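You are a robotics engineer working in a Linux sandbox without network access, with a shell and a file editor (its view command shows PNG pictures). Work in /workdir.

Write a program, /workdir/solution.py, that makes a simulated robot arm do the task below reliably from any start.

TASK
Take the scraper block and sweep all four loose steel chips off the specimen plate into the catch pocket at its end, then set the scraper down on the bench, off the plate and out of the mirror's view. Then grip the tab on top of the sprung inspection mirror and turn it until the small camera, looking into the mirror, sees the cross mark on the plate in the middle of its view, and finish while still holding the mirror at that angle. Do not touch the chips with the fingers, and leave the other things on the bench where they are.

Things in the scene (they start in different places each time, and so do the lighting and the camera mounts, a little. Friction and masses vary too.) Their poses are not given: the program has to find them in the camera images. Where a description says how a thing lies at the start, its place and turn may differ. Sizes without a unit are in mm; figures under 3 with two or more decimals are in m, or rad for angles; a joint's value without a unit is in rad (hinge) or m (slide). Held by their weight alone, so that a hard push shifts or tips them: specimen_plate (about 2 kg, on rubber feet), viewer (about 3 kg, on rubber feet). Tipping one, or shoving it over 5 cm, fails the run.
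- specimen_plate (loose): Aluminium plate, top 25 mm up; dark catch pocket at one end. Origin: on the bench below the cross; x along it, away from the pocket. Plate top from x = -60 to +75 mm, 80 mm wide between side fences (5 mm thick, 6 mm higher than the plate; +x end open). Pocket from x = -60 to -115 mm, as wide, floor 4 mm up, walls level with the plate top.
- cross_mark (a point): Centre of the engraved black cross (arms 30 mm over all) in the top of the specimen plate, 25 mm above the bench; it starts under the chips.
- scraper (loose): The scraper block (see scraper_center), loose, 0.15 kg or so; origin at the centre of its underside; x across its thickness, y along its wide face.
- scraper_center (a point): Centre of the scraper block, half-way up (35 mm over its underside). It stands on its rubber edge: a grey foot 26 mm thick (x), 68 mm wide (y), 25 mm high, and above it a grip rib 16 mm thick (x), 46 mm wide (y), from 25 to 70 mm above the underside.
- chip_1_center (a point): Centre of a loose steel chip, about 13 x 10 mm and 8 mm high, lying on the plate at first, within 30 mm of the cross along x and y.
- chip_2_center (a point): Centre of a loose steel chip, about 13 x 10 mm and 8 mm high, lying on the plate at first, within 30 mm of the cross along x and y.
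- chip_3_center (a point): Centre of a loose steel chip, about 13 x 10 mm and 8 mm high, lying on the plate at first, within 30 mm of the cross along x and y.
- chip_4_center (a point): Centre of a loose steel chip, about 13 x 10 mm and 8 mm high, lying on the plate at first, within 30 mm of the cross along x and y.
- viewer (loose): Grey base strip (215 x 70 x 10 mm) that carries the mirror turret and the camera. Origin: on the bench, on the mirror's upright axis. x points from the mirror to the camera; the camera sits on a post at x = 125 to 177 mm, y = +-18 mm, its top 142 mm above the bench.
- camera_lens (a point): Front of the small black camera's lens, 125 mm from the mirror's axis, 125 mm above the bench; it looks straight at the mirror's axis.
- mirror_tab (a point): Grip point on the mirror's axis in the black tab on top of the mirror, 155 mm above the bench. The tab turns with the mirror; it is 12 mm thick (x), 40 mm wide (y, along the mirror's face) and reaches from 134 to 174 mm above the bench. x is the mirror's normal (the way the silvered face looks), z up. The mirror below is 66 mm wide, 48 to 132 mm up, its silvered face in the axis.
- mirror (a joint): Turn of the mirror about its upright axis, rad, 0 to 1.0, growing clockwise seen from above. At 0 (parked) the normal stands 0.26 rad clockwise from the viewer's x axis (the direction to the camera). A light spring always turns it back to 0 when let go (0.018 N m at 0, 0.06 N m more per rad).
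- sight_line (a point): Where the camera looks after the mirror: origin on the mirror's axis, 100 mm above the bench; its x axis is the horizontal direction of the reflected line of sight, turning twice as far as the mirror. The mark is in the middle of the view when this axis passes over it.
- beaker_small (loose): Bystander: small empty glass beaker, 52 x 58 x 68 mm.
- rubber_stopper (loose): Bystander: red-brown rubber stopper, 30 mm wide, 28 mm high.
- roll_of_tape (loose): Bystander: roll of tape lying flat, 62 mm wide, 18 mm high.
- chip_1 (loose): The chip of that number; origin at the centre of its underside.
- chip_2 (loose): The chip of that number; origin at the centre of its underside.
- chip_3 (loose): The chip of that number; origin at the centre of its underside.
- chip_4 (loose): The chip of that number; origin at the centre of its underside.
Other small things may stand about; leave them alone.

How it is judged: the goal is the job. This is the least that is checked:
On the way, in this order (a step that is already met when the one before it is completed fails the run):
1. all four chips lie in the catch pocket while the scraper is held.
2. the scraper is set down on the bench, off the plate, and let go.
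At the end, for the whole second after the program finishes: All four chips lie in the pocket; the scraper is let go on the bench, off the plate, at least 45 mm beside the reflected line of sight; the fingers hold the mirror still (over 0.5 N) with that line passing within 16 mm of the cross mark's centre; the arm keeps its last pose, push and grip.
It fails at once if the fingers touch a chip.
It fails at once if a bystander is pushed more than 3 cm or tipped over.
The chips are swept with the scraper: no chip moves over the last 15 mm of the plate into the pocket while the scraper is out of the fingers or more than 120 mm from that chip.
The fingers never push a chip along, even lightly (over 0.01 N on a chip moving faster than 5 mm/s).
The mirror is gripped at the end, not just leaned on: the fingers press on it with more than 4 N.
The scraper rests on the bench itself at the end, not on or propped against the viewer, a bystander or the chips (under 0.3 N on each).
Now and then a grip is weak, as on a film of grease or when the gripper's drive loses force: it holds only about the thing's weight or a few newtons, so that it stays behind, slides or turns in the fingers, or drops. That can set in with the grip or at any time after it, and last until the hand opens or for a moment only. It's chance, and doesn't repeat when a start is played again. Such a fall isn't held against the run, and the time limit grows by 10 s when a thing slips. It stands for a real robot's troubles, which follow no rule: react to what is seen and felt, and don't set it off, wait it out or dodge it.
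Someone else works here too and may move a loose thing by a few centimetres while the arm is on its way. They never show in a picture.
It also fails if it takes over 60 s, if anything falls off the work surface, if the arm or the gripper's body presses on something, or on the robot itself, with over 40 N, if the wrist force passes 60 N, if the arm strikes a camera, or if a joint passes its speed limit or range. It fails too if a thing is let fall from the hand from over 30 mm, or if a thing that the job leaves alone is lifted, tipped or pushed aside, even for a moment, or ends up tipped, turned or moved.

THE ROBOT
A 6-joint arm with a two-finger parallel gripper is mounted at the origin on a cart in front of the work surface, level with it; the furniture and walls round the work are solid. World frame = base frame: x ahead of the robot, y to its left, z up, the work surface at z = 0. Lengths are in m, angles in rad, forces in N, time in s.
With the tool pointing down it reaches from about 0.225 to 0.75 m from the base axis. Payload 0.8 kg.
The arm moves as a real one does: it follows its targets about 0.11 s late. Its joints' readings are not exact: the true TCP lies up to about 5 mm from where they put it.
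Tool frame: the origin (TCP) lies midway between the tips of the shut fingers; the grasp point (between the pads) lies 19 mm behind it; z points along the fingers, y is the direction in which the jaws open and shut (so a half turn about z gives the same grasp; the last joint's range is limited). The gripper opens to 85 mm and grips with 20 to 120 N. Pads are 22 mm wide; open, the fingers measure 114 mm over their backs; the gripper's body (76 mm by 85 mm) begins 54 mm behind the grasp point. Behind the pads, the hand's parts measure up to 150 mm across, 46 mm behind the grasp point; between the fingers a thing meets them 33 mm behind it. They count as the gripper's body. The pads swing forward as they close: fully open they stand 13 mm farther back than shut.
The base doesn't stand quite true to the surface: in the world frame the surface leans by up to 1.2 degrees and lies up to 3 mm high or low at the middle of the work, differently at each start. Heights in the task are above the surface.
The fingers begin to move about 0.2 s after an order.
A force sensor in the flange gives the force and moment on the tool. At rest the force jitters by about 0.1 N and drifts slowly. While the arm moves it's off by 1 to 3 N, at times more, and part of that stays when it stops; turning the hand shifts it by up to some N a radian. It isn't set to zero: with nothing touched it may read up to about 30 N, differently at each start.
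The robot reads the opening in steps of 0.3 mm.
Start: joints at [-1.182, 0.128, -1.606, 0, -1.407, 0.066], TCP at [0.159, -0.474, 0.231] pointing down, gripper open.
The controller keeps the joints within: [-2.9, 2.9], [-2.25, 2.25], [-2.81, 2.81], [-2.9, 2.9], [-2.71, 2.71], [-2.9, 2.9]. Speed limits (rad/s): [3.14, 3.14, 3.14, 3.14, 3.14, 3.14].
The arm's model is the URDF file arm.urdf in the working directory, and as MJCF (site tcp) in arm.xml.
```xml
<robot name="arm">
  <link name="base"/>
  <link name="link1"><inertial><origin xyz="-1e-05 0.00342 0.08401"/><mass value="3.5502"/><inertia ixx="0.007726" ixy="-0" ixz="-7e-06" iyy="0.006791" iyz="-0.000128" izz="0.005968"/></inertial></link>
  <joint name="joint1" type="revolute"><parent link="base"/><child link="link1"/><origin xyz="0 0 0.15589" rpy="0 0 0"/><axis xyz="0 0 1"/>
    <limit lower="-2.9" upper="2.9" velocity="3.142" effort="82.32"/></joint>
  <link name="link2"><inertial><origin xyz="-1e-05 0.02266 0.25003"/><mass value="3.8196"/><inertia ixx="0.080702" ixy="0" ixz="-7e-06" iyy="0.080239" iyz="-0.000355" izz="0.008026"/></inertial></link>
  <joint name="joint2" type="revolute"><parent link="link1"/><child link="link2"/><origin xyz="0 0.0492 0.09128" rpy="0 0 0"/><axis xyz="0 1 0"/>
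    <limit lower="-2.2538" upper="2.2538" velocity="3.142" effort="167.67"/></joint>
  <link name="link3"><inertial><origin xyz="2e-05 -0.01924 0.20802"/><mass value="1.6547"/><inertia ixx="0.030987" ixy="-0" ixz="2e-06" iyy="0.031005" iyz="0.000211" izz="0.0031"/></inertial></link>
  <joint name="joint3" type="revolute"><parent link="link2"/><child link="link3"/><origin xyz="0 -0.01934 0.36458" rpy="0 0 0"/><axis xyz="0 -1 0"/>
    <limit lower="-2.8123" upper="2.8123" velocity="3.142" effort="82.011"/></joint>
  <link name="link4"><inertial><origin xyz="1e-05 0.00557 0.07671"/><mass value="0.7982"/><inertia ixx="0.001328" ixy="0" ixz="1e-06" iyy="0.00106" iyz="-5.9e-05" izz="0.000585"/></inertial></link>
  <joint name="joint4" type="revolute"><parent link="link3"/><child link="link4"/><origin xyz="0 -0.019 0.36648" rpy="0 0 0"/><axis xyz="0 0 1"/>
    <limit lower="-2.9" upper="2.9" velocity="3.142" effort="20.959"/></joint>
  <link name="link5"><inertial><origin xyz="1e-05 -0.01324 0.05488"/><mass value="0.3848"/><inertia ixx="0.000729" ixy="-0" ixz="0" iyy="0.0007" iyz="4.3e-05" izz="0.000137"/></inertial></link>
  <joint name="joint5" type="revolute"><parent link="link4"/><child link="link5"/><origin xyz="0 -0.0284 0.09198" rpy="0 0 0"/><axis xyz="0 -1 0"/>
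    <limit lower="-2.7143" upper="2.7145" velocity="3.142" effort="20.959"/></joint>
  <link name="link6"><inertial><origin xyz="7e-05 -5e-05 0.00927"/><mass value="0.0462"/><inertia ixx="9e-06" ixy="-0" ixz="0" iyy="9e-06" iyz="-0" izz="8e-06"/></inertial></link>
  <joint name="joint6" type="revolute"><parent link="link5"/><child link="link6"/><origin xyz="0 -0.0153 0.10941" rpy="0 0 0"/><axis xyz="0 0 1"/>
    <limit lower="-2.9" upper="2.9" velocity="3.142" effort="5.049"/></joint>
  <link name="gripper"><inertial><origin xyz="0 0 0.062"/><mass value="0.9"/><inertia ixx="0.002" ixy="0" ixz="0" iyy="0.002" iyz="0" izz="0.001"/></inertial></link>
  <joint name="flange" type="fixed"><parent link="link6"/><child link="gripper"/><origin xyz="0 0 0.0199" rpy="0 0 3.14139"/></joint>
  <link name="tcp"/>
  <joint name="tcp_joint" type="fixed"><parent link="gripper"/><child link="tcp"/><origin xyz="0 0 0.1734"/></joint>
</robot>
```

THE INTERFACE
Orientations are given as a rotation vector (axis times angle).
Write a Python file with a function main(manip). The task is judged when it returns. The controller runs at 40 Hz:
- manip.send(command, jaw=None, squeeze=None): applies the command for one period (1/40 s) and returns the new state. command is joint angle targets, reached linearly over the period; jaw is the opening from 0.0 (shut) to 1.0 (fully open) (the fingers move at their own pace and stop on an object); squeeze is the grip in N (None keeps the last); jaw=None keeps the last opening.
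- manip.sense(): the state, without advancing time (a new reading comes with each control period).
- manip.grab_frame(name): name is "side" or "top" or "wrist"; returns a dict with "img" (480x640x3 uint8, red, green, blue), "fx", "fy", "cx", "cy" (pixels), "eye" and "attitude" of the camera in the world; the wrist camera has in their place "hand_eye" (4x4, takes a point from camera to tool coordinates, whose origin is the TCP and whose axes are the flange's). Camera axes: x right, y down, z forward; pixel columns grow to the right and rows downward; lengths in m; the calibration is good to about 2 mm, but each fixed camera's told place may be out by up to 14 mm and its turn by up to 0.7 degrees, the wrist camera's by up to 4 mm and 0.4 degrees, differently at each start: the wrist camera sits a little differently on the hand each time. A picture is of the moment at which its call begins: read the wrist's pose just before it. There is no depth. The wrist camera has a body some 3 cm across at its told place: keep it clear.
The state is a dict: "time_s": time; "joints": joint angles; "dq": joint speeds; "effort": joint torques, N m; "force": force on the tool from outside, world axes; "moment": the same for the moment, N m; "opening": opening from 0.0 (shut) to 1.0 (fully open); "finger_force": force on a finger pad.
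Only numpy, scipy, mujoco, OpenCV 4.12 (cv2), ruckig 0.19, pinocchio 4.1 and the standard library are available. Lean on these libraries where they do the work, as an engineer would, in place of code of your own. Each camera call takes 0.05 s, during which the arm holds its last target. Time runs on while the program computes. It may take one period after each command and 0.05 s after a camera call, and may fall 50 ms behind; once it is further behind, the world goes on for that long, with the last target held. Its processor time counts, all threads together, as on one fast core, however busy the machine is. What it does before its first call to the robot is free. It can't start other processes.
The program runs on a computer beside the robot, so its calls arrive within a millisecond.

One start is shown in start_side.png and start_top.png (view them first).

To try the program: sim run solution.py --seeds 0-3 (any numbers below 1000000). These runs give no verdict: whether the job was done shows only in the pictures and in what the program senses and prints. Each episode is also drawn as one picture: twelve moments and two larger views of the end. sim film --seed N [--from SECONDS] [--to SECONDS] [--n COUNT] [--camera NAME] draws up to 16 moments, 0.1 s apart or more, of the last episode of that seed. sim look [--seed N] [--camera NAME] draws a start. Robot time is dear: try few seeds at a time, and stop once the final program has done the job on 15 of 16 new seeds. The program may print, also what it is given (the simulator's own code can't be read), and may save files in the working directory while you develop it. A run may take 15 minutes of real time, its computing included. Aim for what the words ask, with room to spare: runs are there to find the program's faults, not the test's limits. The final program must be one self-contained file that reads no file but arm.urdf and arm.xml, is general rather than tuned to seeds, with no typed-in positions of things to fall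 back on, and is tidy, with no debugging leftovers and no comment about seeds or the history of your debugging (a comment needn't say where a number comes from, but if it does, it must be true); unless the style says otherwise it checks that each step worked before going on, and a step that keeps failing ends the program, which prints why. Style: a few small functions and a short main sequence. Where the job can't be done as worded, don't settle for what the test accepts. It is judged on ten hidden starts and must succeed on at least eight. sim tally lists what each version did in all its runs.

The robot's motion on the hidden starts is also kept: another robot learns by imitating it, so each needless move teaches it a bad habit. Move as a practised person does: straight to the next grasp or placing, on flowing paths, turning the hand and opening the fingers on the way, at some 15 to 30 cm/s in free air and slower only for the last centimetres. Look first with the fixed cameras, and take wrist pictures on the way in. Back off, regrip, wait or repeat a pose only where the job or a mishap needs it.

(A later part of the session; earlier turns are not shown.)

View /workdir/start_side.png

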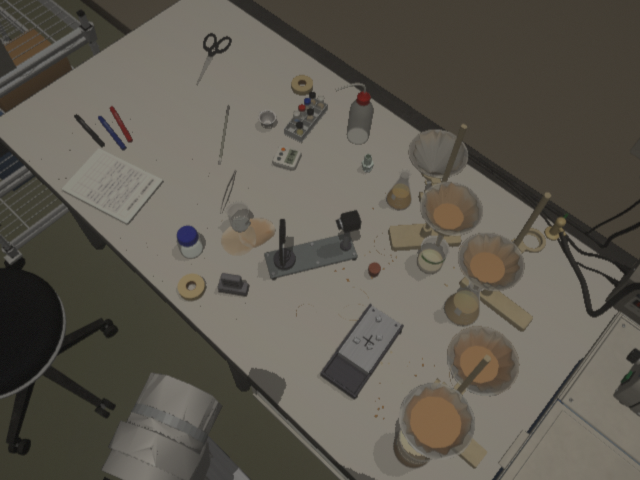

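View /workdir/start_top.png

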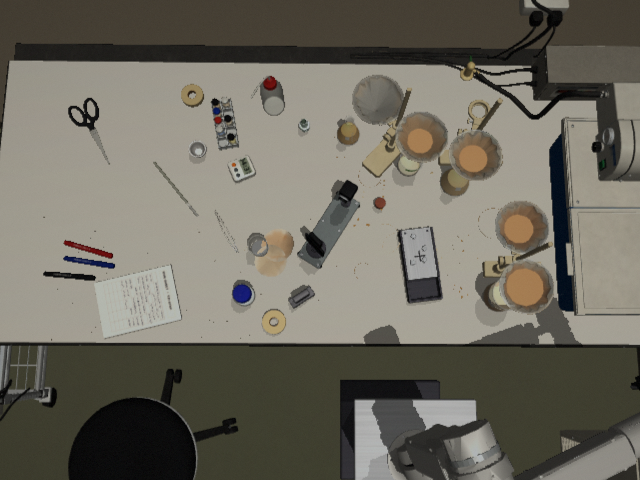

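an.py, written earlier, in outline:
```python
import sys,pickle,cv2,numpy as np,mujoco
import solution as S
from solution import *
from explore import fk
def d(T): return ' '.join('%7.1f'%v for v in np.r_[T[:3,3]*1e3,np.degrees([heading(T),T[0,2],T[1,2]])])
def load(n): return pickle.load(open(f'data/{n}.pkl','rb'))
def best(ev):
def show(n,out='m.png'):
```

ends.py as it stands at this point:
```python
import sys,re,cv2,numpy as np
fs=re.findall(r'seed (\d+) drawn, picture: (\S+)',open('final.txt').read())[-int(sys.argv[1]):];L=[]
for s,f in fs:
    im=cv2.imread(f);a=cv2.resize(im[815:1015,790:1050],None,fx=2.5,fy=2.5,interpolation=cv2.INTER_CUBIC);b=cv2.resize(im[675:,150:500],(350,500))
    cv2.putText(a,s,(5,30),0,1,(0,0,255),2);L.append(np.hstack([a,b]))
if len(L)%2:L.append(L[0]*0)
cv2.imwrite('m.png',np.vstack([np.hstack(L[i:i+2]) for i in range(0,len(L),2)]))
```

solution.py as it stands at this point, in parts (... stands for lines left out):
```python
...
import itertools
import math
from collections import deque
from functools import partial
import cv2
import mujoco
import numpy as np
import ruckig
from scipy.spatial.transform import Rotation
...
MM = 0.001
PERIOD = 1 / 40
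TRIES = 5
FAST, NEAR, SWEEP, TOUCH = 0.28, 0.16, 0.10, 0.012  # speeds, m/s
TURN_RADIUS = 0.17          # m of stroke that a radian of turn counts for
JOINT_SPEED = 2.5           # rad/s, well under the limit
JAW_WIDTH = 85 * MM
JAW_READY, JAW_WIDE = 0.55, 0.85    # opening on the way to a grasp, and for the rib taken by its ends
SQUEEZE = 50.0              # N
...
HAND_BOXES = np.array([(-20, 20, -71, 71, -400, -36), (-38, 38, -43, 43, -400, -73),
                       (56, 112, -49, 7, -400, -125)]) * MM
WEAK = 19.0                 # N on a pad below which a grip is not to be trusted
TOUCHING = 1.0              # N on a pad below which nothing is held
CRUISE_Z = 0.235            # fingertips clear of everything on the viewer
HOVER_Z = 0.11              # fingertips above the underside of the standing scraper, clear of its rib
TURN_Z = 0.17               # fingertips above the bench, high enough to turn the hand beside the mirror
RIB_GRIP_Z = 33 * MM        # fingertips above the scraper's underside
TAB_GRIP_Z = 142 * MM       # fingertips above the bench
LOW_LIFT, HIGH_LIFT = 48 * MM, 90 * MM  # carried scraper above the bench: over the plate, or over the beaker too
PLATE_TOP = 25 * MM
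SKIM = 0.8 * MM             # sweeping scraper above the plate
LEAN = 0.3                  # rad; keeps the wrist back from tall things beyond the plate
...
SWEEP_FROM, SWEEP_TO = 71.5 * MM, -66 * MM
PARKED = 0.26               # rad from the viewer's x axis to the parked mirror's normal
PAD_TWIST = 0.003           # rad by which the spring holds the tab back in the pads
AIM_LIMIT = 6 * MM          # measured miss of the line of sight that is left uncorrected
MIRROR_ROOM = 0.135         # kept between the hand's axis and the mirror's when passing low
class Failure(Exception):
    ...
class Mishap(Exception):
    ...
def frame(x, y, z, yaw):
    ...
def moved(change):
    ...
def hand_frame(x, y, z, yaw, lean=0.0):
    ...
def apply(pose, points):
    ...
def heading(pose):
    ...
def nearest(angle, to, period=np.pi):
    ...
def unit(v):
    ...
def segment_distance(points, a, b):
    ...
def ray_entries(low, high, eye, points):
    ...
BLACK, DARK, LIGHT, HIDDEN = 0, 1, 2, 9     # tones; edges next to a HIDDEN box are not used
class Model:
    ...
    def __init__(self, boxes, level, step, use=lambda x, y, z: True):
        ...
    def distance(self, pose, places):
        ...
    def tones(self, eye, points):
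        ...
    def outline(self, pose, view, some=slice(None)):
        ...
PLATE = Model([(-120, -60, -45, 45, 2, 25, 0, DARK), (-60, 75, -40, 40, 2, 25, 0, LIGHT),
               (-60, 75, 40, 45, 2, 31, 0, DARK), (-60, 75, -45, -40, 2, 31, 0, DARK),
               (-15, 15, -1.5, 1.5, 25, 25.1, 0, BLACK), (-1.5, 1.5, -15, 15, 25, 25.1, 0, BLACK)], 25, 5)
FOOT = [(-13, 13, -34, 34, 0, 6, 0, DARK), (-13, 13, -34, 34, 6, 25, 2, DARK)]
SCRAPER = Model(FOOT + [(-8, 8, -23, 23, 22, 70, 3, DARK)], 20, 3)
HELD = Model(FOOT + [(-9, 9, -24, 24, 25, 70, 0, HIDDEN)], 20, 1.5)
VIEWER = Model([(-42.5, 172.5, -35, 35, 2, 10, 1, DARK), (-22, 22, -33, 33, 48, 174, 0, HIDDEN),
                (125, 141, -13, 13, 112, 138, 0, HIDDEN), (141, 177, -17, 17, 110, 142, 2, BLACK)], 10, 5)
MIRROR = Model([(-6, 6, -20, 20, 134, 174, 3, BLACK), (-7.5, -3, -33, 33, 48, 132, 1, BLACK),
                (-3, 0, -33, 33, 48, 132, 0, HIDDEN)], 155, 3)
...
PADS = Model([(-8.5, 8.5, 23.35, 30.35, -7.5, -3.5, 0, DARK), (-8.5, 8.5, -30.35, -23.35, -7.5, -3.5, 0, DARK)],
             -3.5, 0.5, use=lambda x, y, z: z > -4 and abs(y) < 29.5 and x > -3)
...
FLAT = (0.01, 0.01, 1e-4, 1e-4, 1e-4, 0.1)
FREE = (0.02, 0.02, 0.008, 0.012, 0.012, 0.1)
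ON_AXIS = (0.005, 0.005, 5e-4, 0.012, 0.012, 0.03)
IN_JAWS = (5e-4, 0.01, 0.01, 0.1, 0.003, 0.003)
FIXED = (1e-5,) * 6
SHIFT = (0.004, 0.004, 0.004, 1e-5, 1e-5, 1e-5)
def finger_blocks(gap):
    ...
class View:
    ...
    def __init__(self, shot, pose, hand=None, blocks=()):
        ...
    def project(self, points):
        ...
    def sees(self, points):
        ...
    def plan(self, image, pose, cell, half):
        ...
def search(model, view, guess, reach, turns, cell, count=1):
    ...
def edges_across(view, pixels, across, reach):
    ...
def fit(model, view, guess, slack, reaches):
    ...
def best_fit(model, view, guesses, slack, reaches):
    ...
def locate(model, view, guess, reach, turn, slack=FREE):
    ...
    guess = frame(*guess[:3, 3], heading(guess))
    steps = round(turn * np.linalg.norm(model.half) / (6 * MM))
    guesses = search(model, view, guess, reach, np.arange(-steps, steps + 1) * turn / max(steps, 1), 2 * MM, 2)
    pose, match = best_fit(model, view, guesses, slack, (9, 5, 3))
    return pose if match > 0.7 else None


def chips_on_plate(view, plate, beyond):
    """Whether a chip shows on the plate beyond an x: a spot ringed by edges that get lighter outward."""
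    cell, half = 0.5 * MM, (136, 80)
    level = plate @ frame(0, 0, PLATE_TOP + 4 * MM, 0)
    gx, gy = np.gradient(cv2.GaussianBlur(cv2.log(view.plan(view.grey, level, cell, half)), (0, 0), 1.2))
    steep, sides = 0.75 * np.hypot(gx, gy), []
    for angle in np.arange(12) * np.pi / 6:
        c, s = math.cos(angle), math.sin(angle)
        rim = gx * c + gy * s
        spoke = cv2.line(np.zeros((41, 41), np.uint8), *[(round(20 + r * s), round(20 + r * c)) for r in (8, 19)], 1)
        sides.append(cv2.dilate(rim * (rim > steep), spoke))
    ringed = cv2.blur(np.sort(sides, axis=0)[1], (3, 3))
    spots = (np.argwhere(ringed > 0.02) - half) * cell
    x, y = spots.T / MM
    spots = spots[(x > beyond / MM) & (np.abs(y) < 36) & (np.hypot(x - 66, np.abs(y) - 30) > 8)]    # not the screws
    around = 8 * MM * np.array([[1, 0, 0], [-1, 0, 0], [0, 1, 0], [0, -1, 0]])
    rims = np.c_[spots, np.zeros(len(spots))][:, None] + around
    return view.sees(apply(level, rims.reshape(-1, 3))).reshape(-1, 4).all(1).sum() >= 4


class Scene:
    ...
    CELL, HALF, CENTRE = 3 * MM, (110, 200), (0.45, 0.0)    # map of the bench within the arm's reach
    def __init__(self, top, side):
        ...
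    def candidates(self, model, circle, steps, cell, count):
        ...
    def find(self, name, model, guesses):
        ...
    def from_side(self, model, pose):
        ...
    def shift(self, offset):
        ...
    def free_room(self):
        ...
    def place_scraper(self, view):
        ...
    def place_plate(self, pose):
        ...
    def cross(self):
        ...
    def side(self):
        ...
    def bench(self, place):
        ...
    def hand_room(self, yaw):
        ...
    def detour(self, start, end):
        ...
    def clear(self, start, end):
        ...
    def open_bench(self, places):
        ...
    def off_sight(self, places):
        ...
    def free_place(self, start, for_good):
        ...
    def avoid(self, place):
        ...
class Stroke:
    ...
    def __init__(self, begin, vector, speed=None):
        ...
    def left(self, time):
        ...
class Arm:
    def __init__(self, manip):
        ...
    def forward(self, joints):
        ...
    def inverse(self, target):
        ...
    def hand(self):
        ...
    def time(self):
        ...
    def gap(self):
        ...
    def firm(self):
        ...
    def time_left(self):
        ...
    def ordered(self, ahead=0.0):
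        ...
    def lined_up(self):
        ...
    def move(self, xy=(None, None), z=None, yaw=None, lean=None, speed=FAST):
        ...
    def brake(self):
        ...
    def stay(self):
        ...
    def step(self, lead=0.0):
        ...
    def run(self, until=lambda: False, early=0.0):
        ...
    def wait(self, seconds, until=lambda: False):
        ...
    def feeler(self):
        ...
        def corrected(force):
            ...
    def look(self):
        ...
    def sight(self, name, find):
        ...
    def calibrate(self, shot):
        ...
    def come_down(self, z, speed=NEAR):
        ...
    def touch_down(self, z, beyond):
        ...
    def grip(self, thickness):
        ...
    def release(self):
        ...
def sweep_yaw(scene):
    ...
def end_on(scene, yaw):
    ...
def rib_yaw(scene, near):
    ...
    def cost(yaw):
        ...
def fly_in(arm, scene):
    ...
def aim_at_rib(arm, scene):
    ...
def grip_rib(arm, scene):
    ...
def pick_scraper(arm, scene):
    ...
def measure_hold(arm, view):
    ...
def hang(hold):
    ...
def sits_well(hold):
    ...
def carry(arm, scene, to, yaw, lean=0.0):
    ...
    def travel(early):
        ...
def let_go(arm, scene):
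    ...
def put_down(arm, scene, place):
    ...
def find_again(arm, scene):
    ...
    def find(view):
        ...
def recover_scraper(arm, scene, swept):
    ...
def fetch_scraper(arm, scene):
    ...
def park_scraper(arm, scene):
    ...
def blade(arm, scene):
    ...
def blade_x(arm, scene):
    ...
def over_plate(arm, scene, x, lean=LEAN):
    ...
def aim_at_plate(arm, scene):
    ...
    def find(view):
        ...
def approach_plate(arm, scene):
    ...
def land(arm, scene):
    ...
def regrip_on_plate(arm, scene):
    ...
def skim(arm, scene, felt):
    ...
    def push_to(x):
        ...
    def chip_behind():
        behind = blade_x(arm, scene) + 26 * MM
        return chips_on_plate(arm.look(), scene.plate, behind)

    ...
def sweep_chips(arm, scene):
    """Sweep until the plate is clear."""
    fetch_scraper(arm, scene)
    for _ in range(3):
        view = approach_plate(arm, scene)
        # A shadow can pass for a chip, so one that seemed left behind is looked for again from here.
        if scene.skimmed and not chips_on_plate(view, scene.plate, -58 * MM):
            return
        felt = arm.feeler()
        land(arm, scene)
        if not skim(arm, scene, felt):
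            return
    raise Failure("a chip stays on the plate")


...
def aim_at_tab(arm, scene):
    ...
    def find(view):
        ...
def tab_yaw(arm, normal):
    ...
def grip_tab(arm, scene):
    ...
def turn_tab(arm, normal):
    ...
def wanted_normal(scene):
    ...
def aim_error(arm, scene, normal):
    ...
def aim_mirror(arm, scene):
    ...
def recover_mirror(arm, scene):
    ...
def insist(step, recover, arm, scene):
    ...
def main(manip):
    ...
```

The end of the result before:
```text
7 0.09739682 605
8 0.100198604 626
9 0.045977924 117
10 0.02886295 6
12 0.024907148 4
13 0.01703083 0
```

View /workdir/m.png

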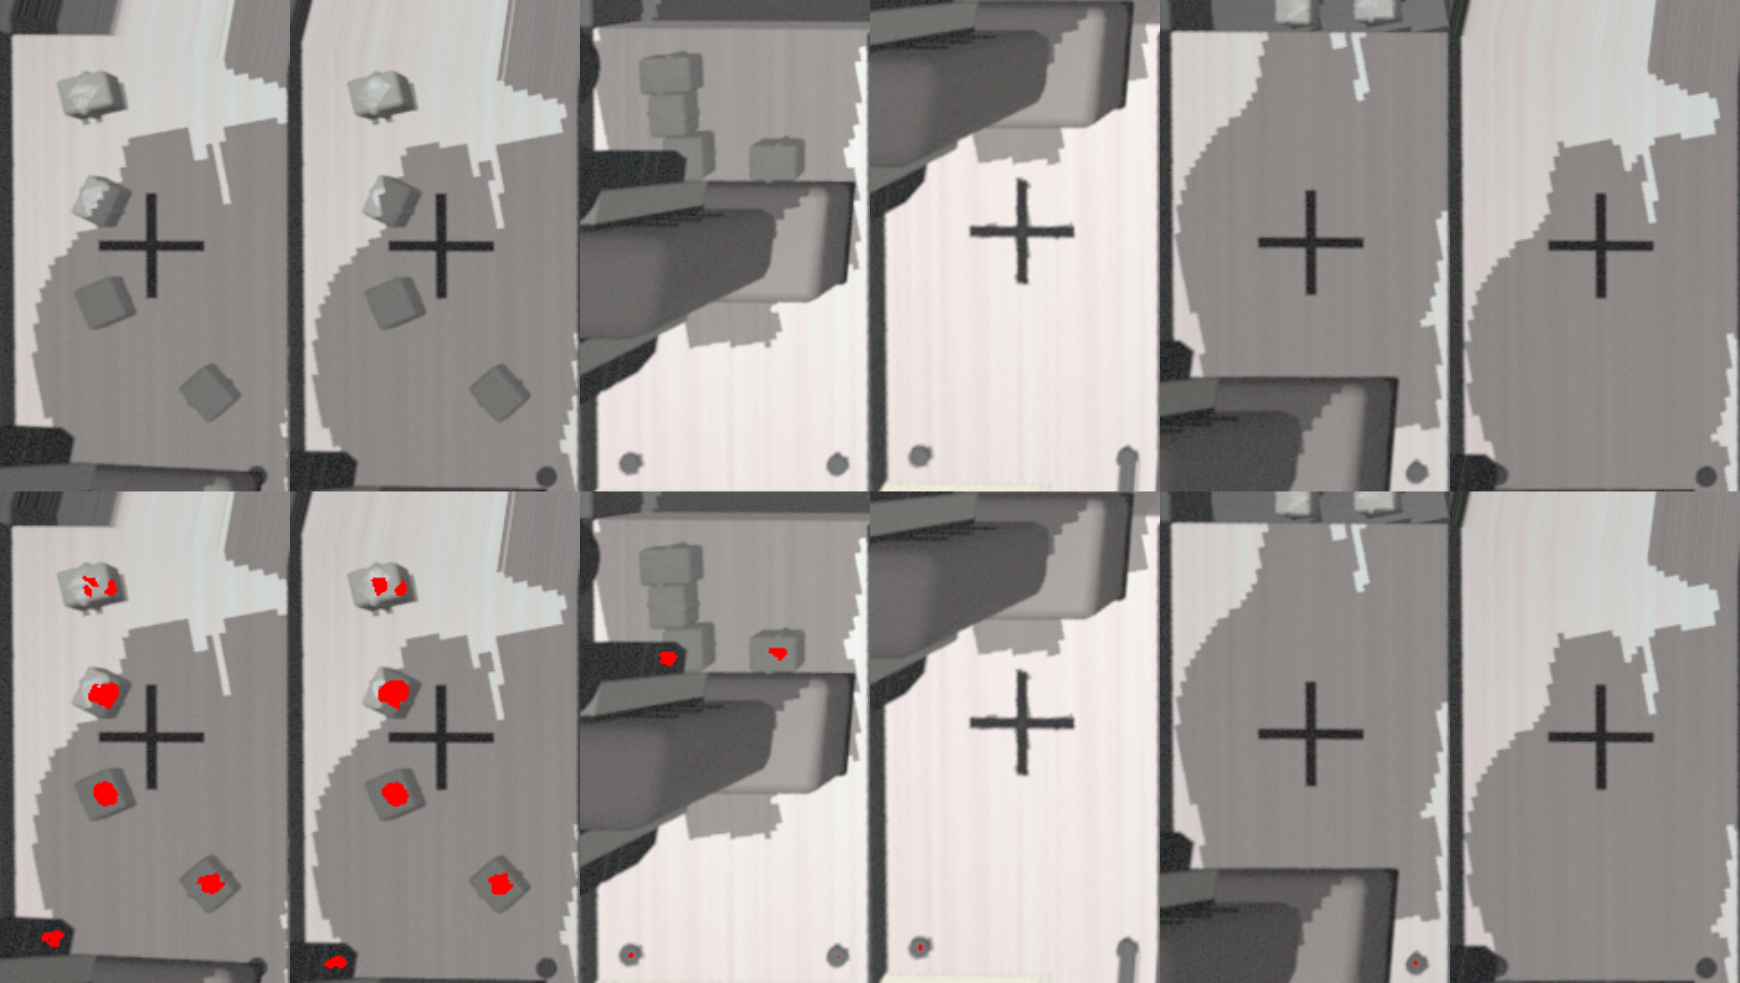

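```bash
cd /workdir && cp solution.py v11.py && python3 - <<'E'
s=open('solution.py').read()
a="(np.hypot(x - 66, np.abs(y) - 30) > 8)"
assert a in s
s=s.replace(a,"(np.hypot(x - 63, np.abs(y) - 31) > 9)")
a=".all(1).sum() >= 4"
assert a in s
s=s.replace(a,".all(1).sum() >= 8")
open('solution.py','w').write(s)
E
cat > fa2.py <<'E'
from an import *
import re,inspect,v11
fs=[]
for M in(v11,S):
    src=re.sub(r'\.sum\(\) >= \d+','.sum()',inspect.getsource(M.chips_on_plate));g=dict(vars(S));exec(src,g);fs.append(g['chips_on_plate'])
for n in re.findall(r'REC (\w+)',open('runs.txt').read())[-19:]:
    log,fr,ev=load(n);b=best(ev);pls=[e for e in b if e[0]=='PLATE' and e[3] is not None];used={e[1] for e in b}
    free=[k for k in range(2,len(fr)-3) if k not in used][:2];pl=[e for e in pls if e[1]<free[0]][-1]
    hold=[np.linalg.inv(e[3])@e[6] for e in b if e[0]=='HELD' and e[1]<free[0]][-1];x,_,z=hold[:3,3]/MM
    bl=finger_blocks(.016)+[(x-36,x+36,-15,15,z-27,z+1),(x-25,x+25,-10,10,z-72,z-27)];o=[]
    for k in [pl[1]]+free:
        f=fr[k];p,R=fk(f['s']['joints'])[:2];H=np.eye(4);H[:3,:3]=R;H[:3,3]=p
        v=View(f,H@np.linalg.inv(pl[3])@pl[2],H,bl);bx=apply(np.linalg.inv(pl[6])@H,hold[:3,3])[0]+.013
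        o.append([int(c(v,pl[6],-.058 if k==pl[1] else bx)) for c in fs])
    print(n,o)
E
python3 fa2.py
```

```text
r215766490 [[281, 281], [0, 0], [0, 0]]
r215752057 [[204, 204], [0, 0], [0, 0]]
r216050468 [[478, 478], [0, 0], [0, 0]]
r216044417 [[364, 364], [0, 0], [1, 0]]
r216049680 [[363, 363], [0, 0], [0, 0]]
r216047640 [[44, 44], [0, 0], [0, 0]]
r216073281 [[28, 28], [0, 0], [0, 0]]
r216075511 [[246, 246], [0, 0], [0, 0]]
r216973747 [[253, 253], [0, 0], [0, 0]]
r216972305 [[151, 151], [0, 0], [0, 0]]
r216974444 [[356, 356], [0, 0], [2, 0]]
r217075389 [[299, 299], [0, 0], [0, 0]]
r217109006 [[287, 287], [0, 0], [0, 0]]
r217246661 [[265, 265], [0, 0]]
r217406358 [[401, 401], [0, 0], [0, 0]]
r217910886 [[204, 204], [0, 0], [3, 0]]
r217879291 [[145, 145], [0, 0], [0, 0]]
r217876999 [[285, 285], [0, 0], [0, 0]]
r218062813 [[264, 264], [0, 0], [5, 0]]
```

```bash
cd /workdir && python3 - <<'E'
s=open('solution.py').read()
s=s.replace(".all(1).sum() >= 8",".all(1).sum() >= 4")
a='''        if not skim(arm, scene, felt):
            return
'''
assert a in s
s=s.replace(a,a+'''        print(f"{arm.time:.1f} s: a chip seems to be left on the plate.")\n''')
open('solution.py','w').write(s)
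E
python3 -m pyflakes solution.py; awk 'length>120{print FILENAME": "FNR}' solution.py; md5sum solution.py > final.md5; : > final.txt; sim run solution.py --seeds 230-235 | tee -a final.txt | grep -v drawn; python3 ends.py 6
```

View /workdir/m.png

```text
seed 230: ran (17.4 s, 0.25 s of it while the program computed)
  peaks (forces smoothed over 0.04 s; joint_speed as a share of its limit): {'wrist_N': 9.57, 'joint_speed': 0.76}
  printed:
    Done: the plate is clear, the scraper is put away and the mirror is held on the cross.
seed 231: ran (17.44 s, 0.19 s of it while the program computed)
  peaks (forces smoothed over 0.04 s; joint_speed as a share of its limit): {'wrist_N': 10.18, 'joint_speed': 0.33}; upsets: ['scraper was moved 26 mm at 2.8 s']
  printed:
    Done: the plate is clear, the scraper is put away and the mirror is held on the cross.
seed 232: ran (17.66 s, 0.18 s of it while the program computed)
  peaks (forces smoothed over 0.04 s; joint_speed as a share of its limit): {'wrist_N': 9.0, 'joint_speed': 0.67}
  printed:
    Done: the plate is clear, the scraper is put away and the mirror is held on the cross.
seed 233: ran (18.1 s, 0.25 s of it while the program computed)
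  peaks (forces smoothed over 0.04 s; joint_speed as a share of its limit): {'wrist_N': 12.75, 'joint_speed': 0.41}
  printed:
    Done: the plate is clear, the scraper is put away and the mirror is held on the cross.
seed 234: ran (18.93 s, 0.41 s of it while the program computed)
  peaks (forces smoothed over 0.04 s; joint_speed as a share of its limit): {'wrist_N': 9.83, 'joint_speed': 0.69}; upsets: ['scraper was moved 15 mm at 3.8 s']
  printed:
    Done: the plate is clear, the scraper is put away and the mirror is held on the cross.
seed 235: ran (19.48 s, 0.36 s of it while the program computed)
  peaks (forces smoothed over 0.04 s; joint_speed as a share of its limit): {'wrist_N': 8.79, 'joint_speed': 0.44}; upsets: ['scraper was moved 34 mm at 3.4 s']
  printed:
    Done: the plate is clear, the scraper is put away and the mirror is held on the cross.
6 run
```

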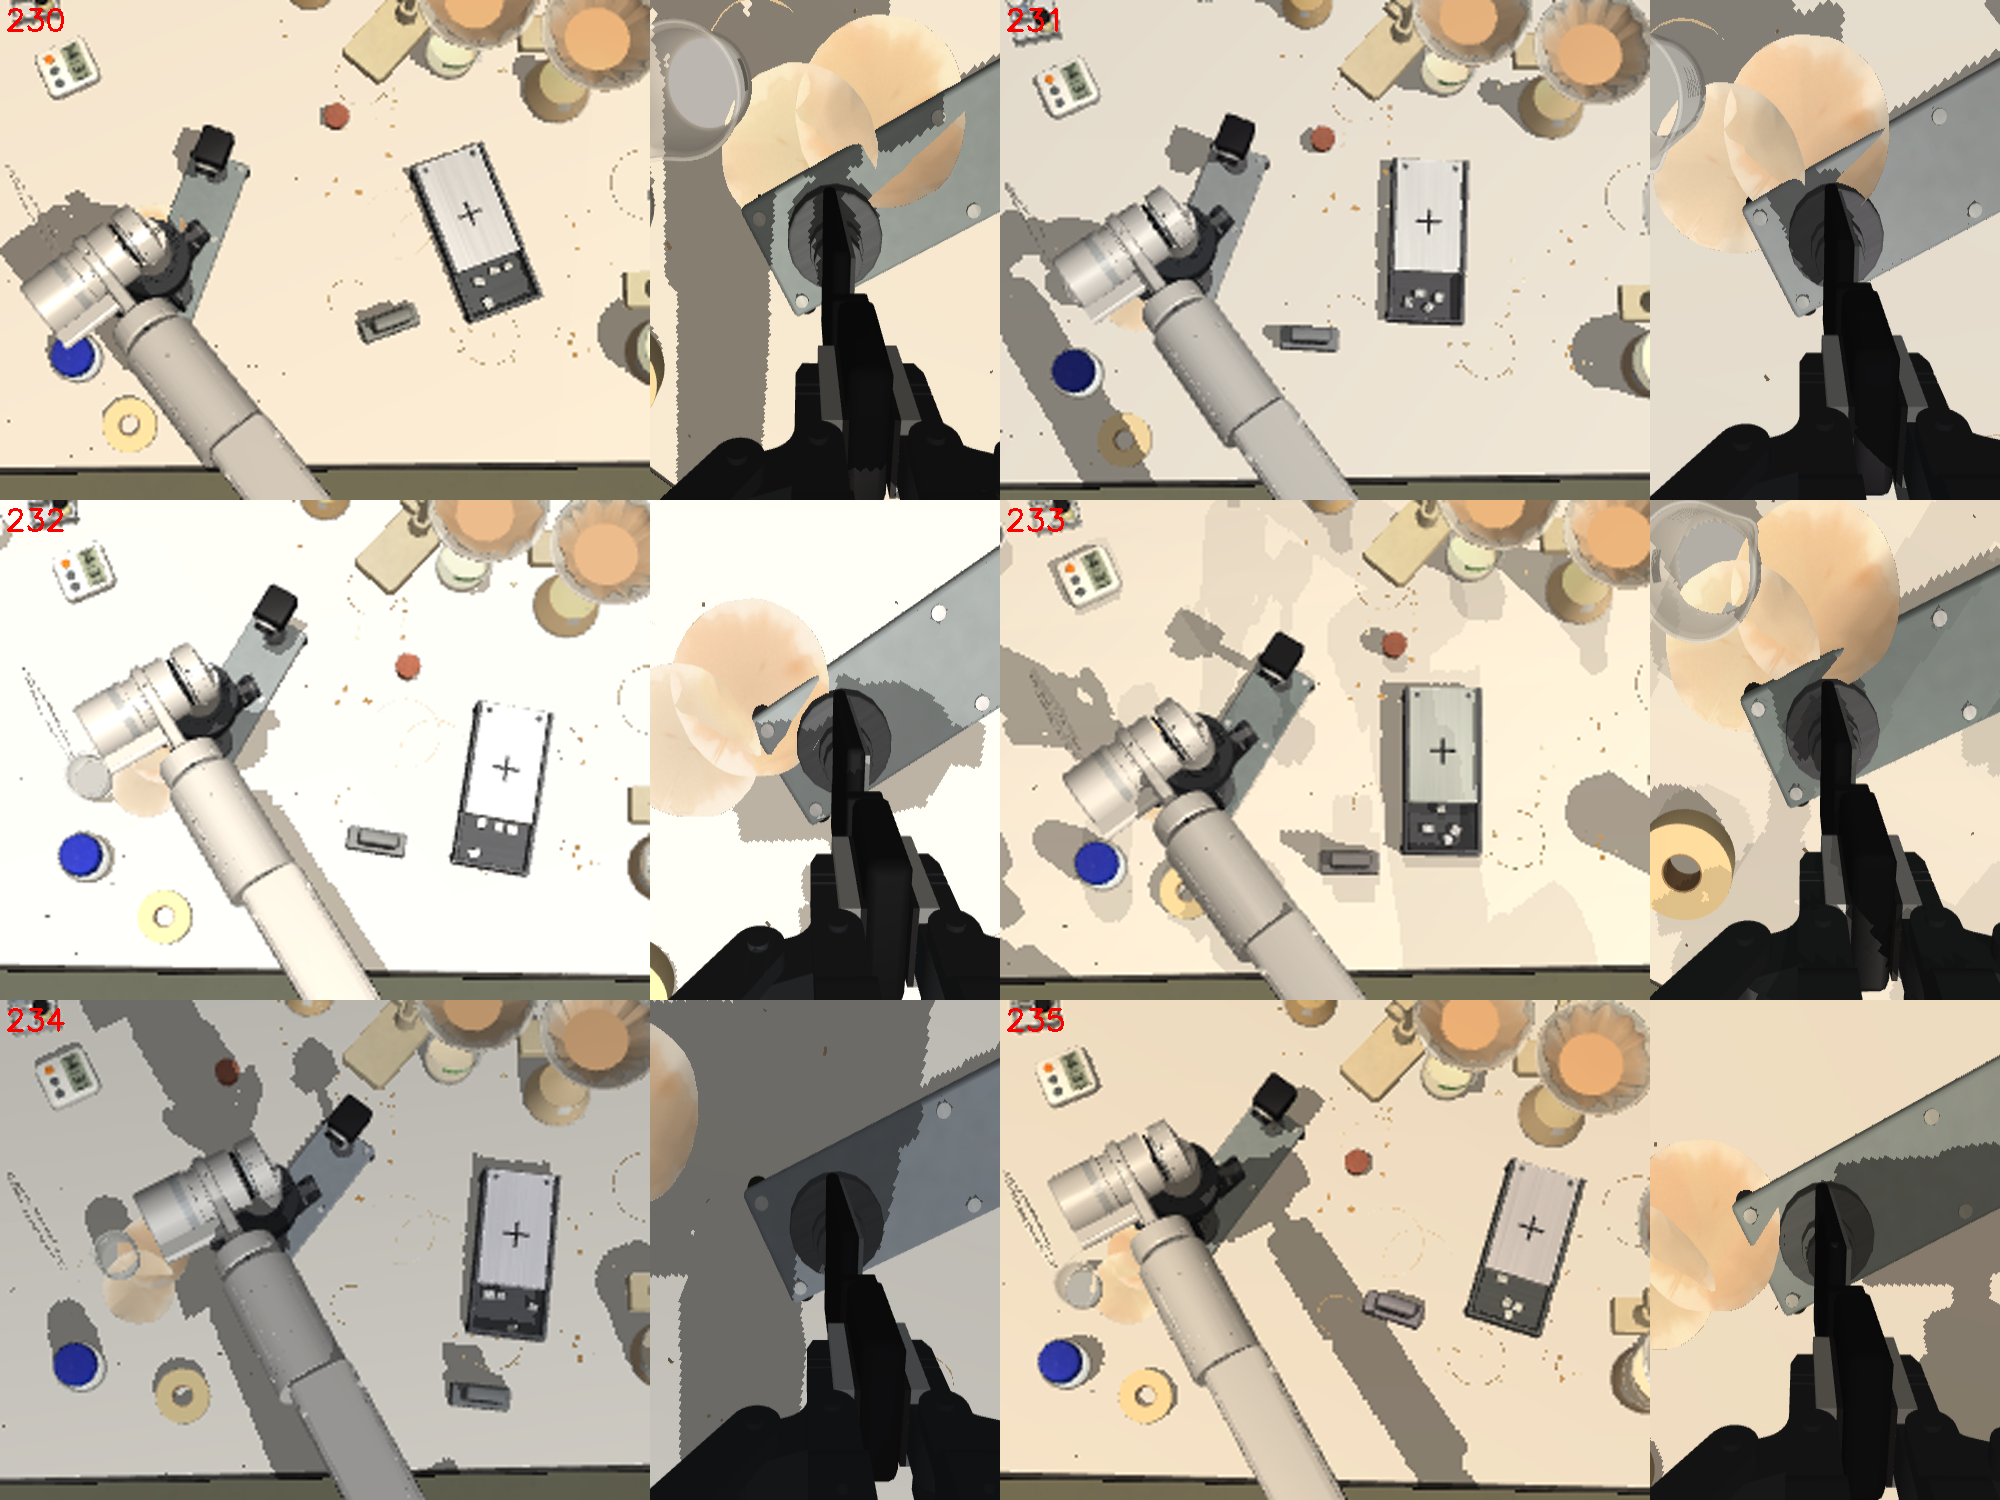

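```bash
cd /workdir && sim film --seed 234 --from 10.6 --to 12.1 --n 8 --camera wrist; sim run solution.py --seeds 236-240 | tee -a final.txt | grep -v drawn; python3 ends.py 5; cp $(ls -t pics/part_*234.png | head -1) m0.png
```

View /workdir/m0.png

View /workdir/m.png

```text
picture: /workdir/pics/part_6_234.png
seed 236: ran (18.07 s, 0.39 s of it while the program computed)
  peaks (forces smoothed over 0.04 s; joint_speed as a share of its limit): {'wrist_N': 9.56, 'joint_speed': 0.48}
  printed:
    Done: the plate is clear, the scraper is put away and the mirror is held on the cross.
seed 237: ran (17.97 s, 0.32 s of it while the program computed)
  peaks (forces smoothed over 0.04 s; joint_speed as a share of its limit): {'wrist_N': 8.88, 'joint_speed': 0.42}; upsets: ['scraper was moved 26 mm at 3.9 s']
  printed:
    Done: the plate is clear, the scraper is put away and the mirror is held on the cross.
seed 238: ran (25.75 s, 0.28 s of it while the program computed)
  peaks (forces smoothed over 0.04 s; joint_speed as a share of its limit): {'wrist_N': 12.16, 'joint_speed': 0.65}
  printed:
    Done: the plate is clear, the scraper is put away and the mirror is held on the cross.
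seed 239: ran (23.18 s, 0.31 s of it while the program computed)
  peaks (forces smoothed over 0.04 s; joint_speed as a share of its limit): {'wrist_N': 11.01, 'joint_speed': 0.51}; upsets: ['scraper was moved 24 mm at 3.3 s']
  printed:
    Done: the plate is clear, the scraper is put away and the mirror is held on the cross.
seed 240: ran (19.67 s, 0.24 s of it while the program computed)
  peaks (forces smoothed over 0.04 s; joint_speed as a share of its limit): {'wrist_N': 9.44, 'joint_speed': 0.38}
  printed:
    6.3 s: the grip gave way.
    Done: the plate is clear, the scraper is put away and the mirror is held on the cross.
5 run
```

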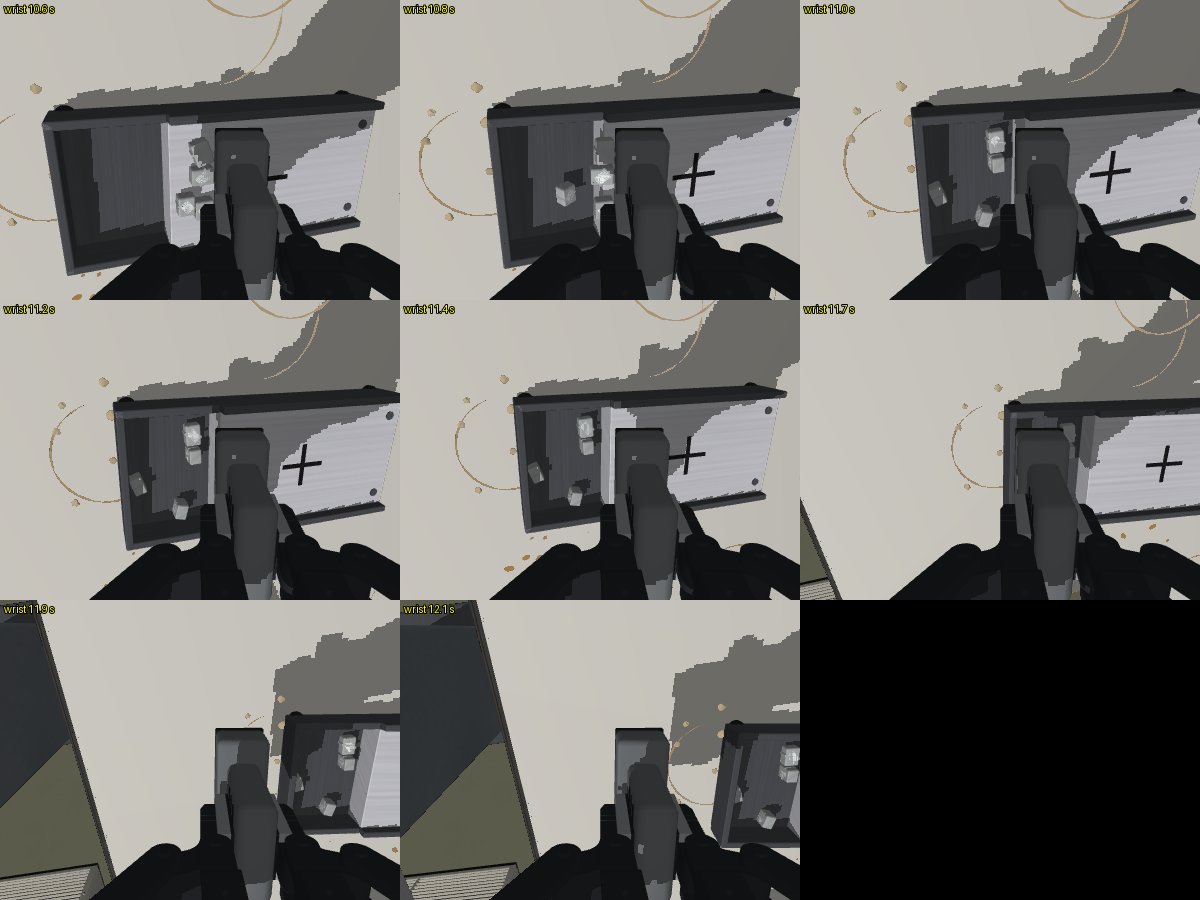

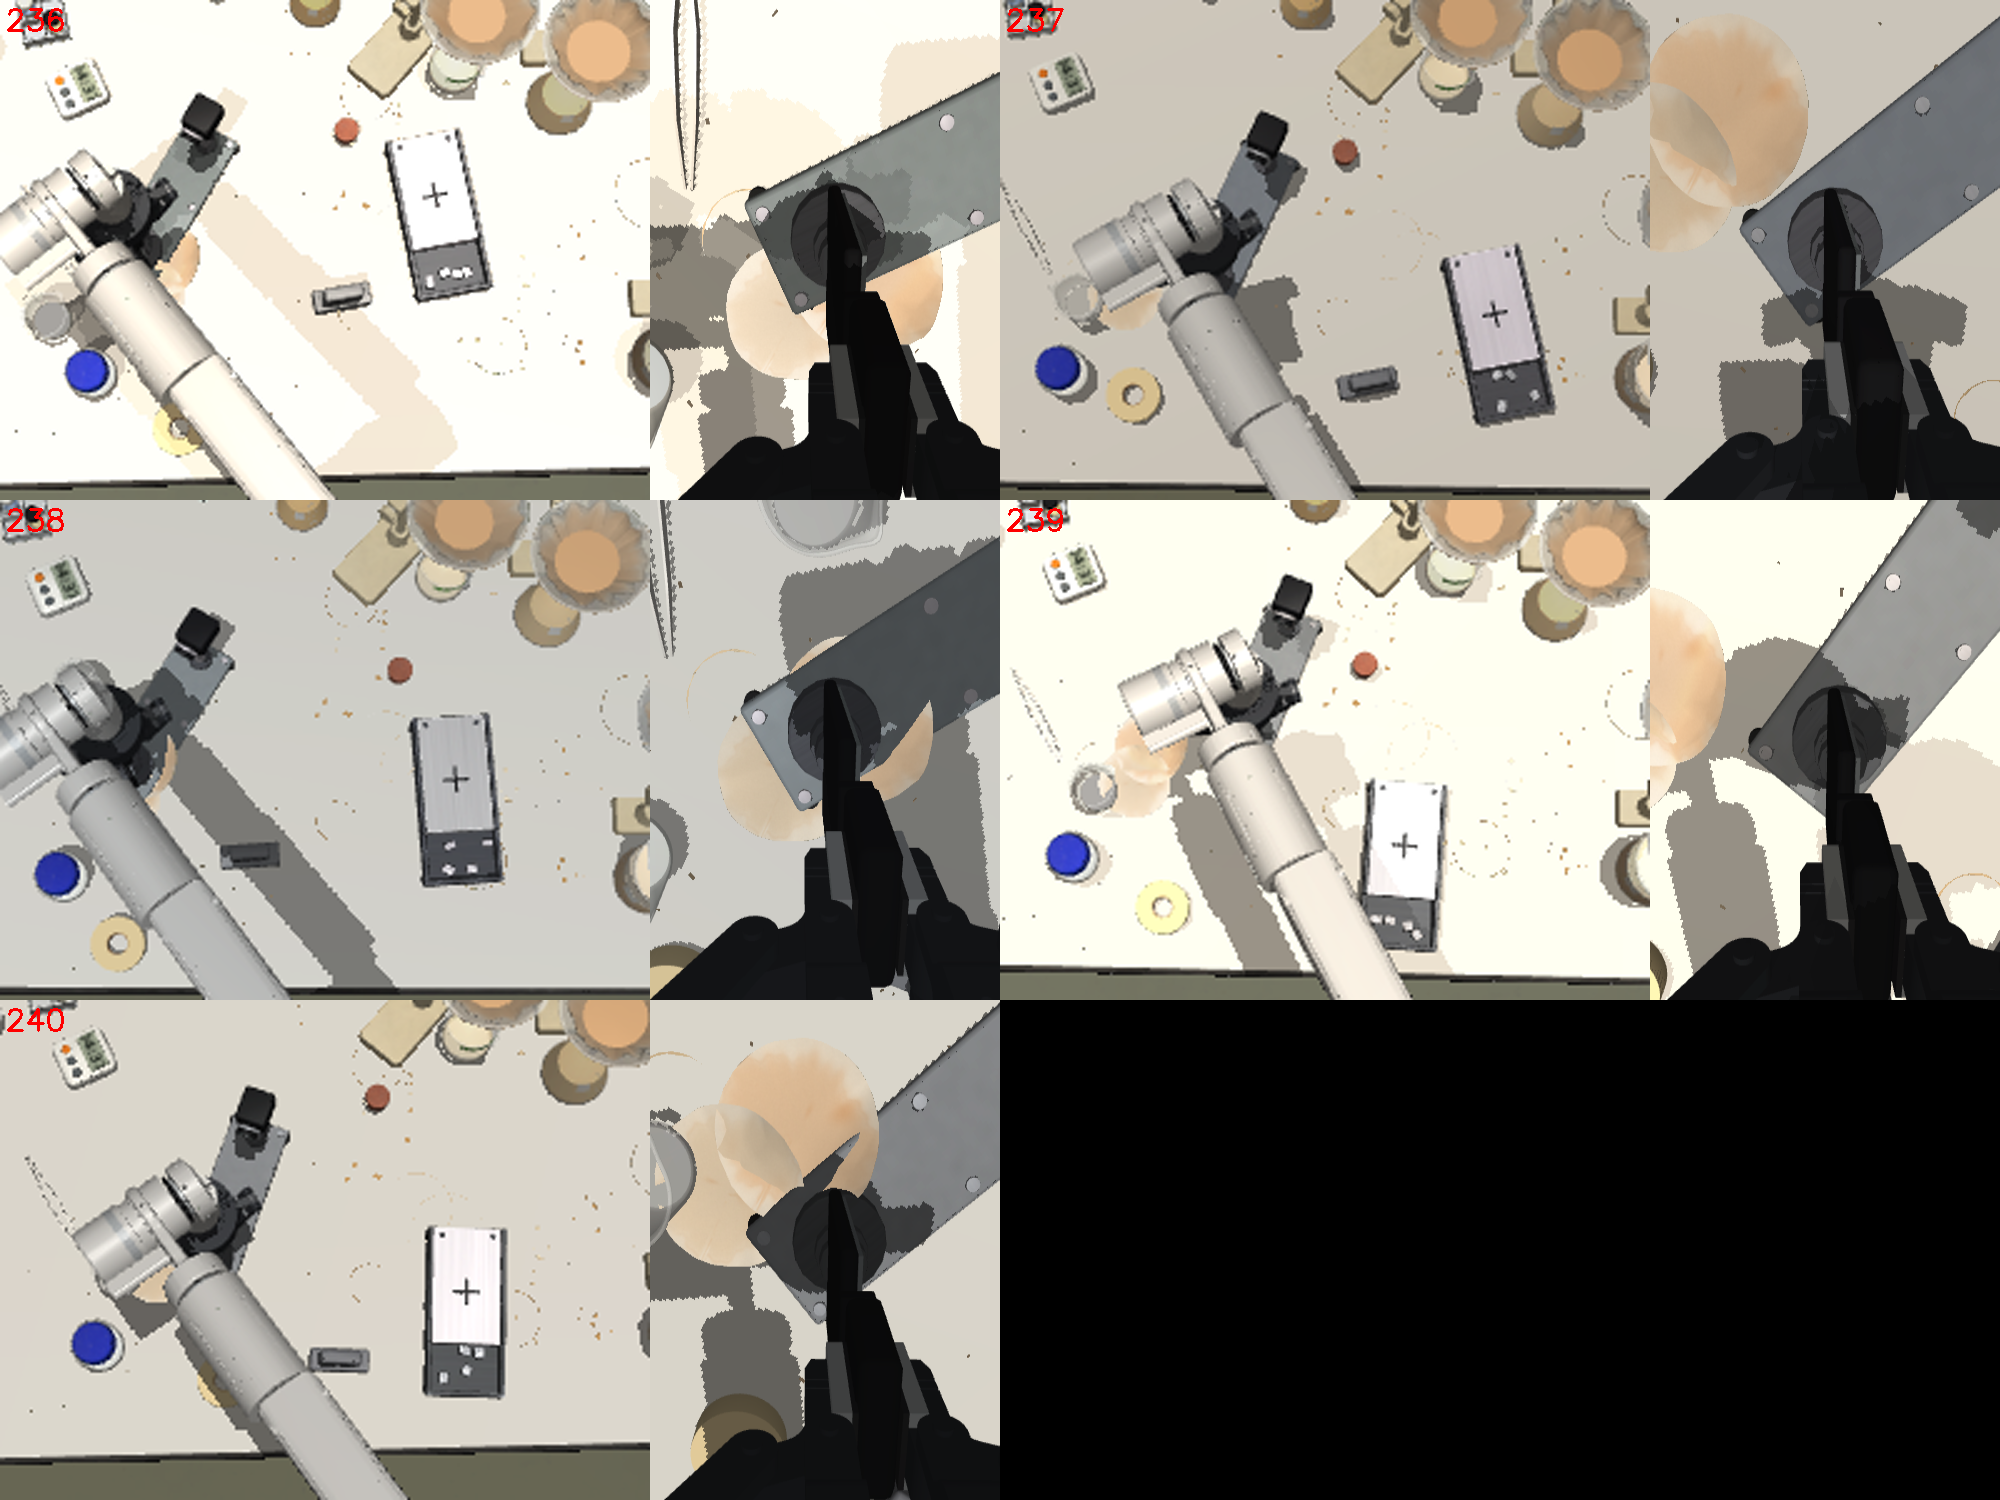

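```bash
cd /workdir && a=$(sim film --seed 238 --from 3.2 --to 14 --n 12 --camera wrist | awk '{print $2}'); b=$(sim film --seed 239 --from 3.0 --to 19.5 --n 16 --camera wrist | awk '{print $2}'); python3 -c "
import cv2,numpy as np
f=[l.split()[-1] for l in open('final.txt') if 'seed 239 drawn' in l][0]
cv2.imwrite('m.png',np.vstack([cv2.imread('$a'),cv2.imread('$b'),cv2.imread(f)[450:675]]))"
```

View /workdir/m.png

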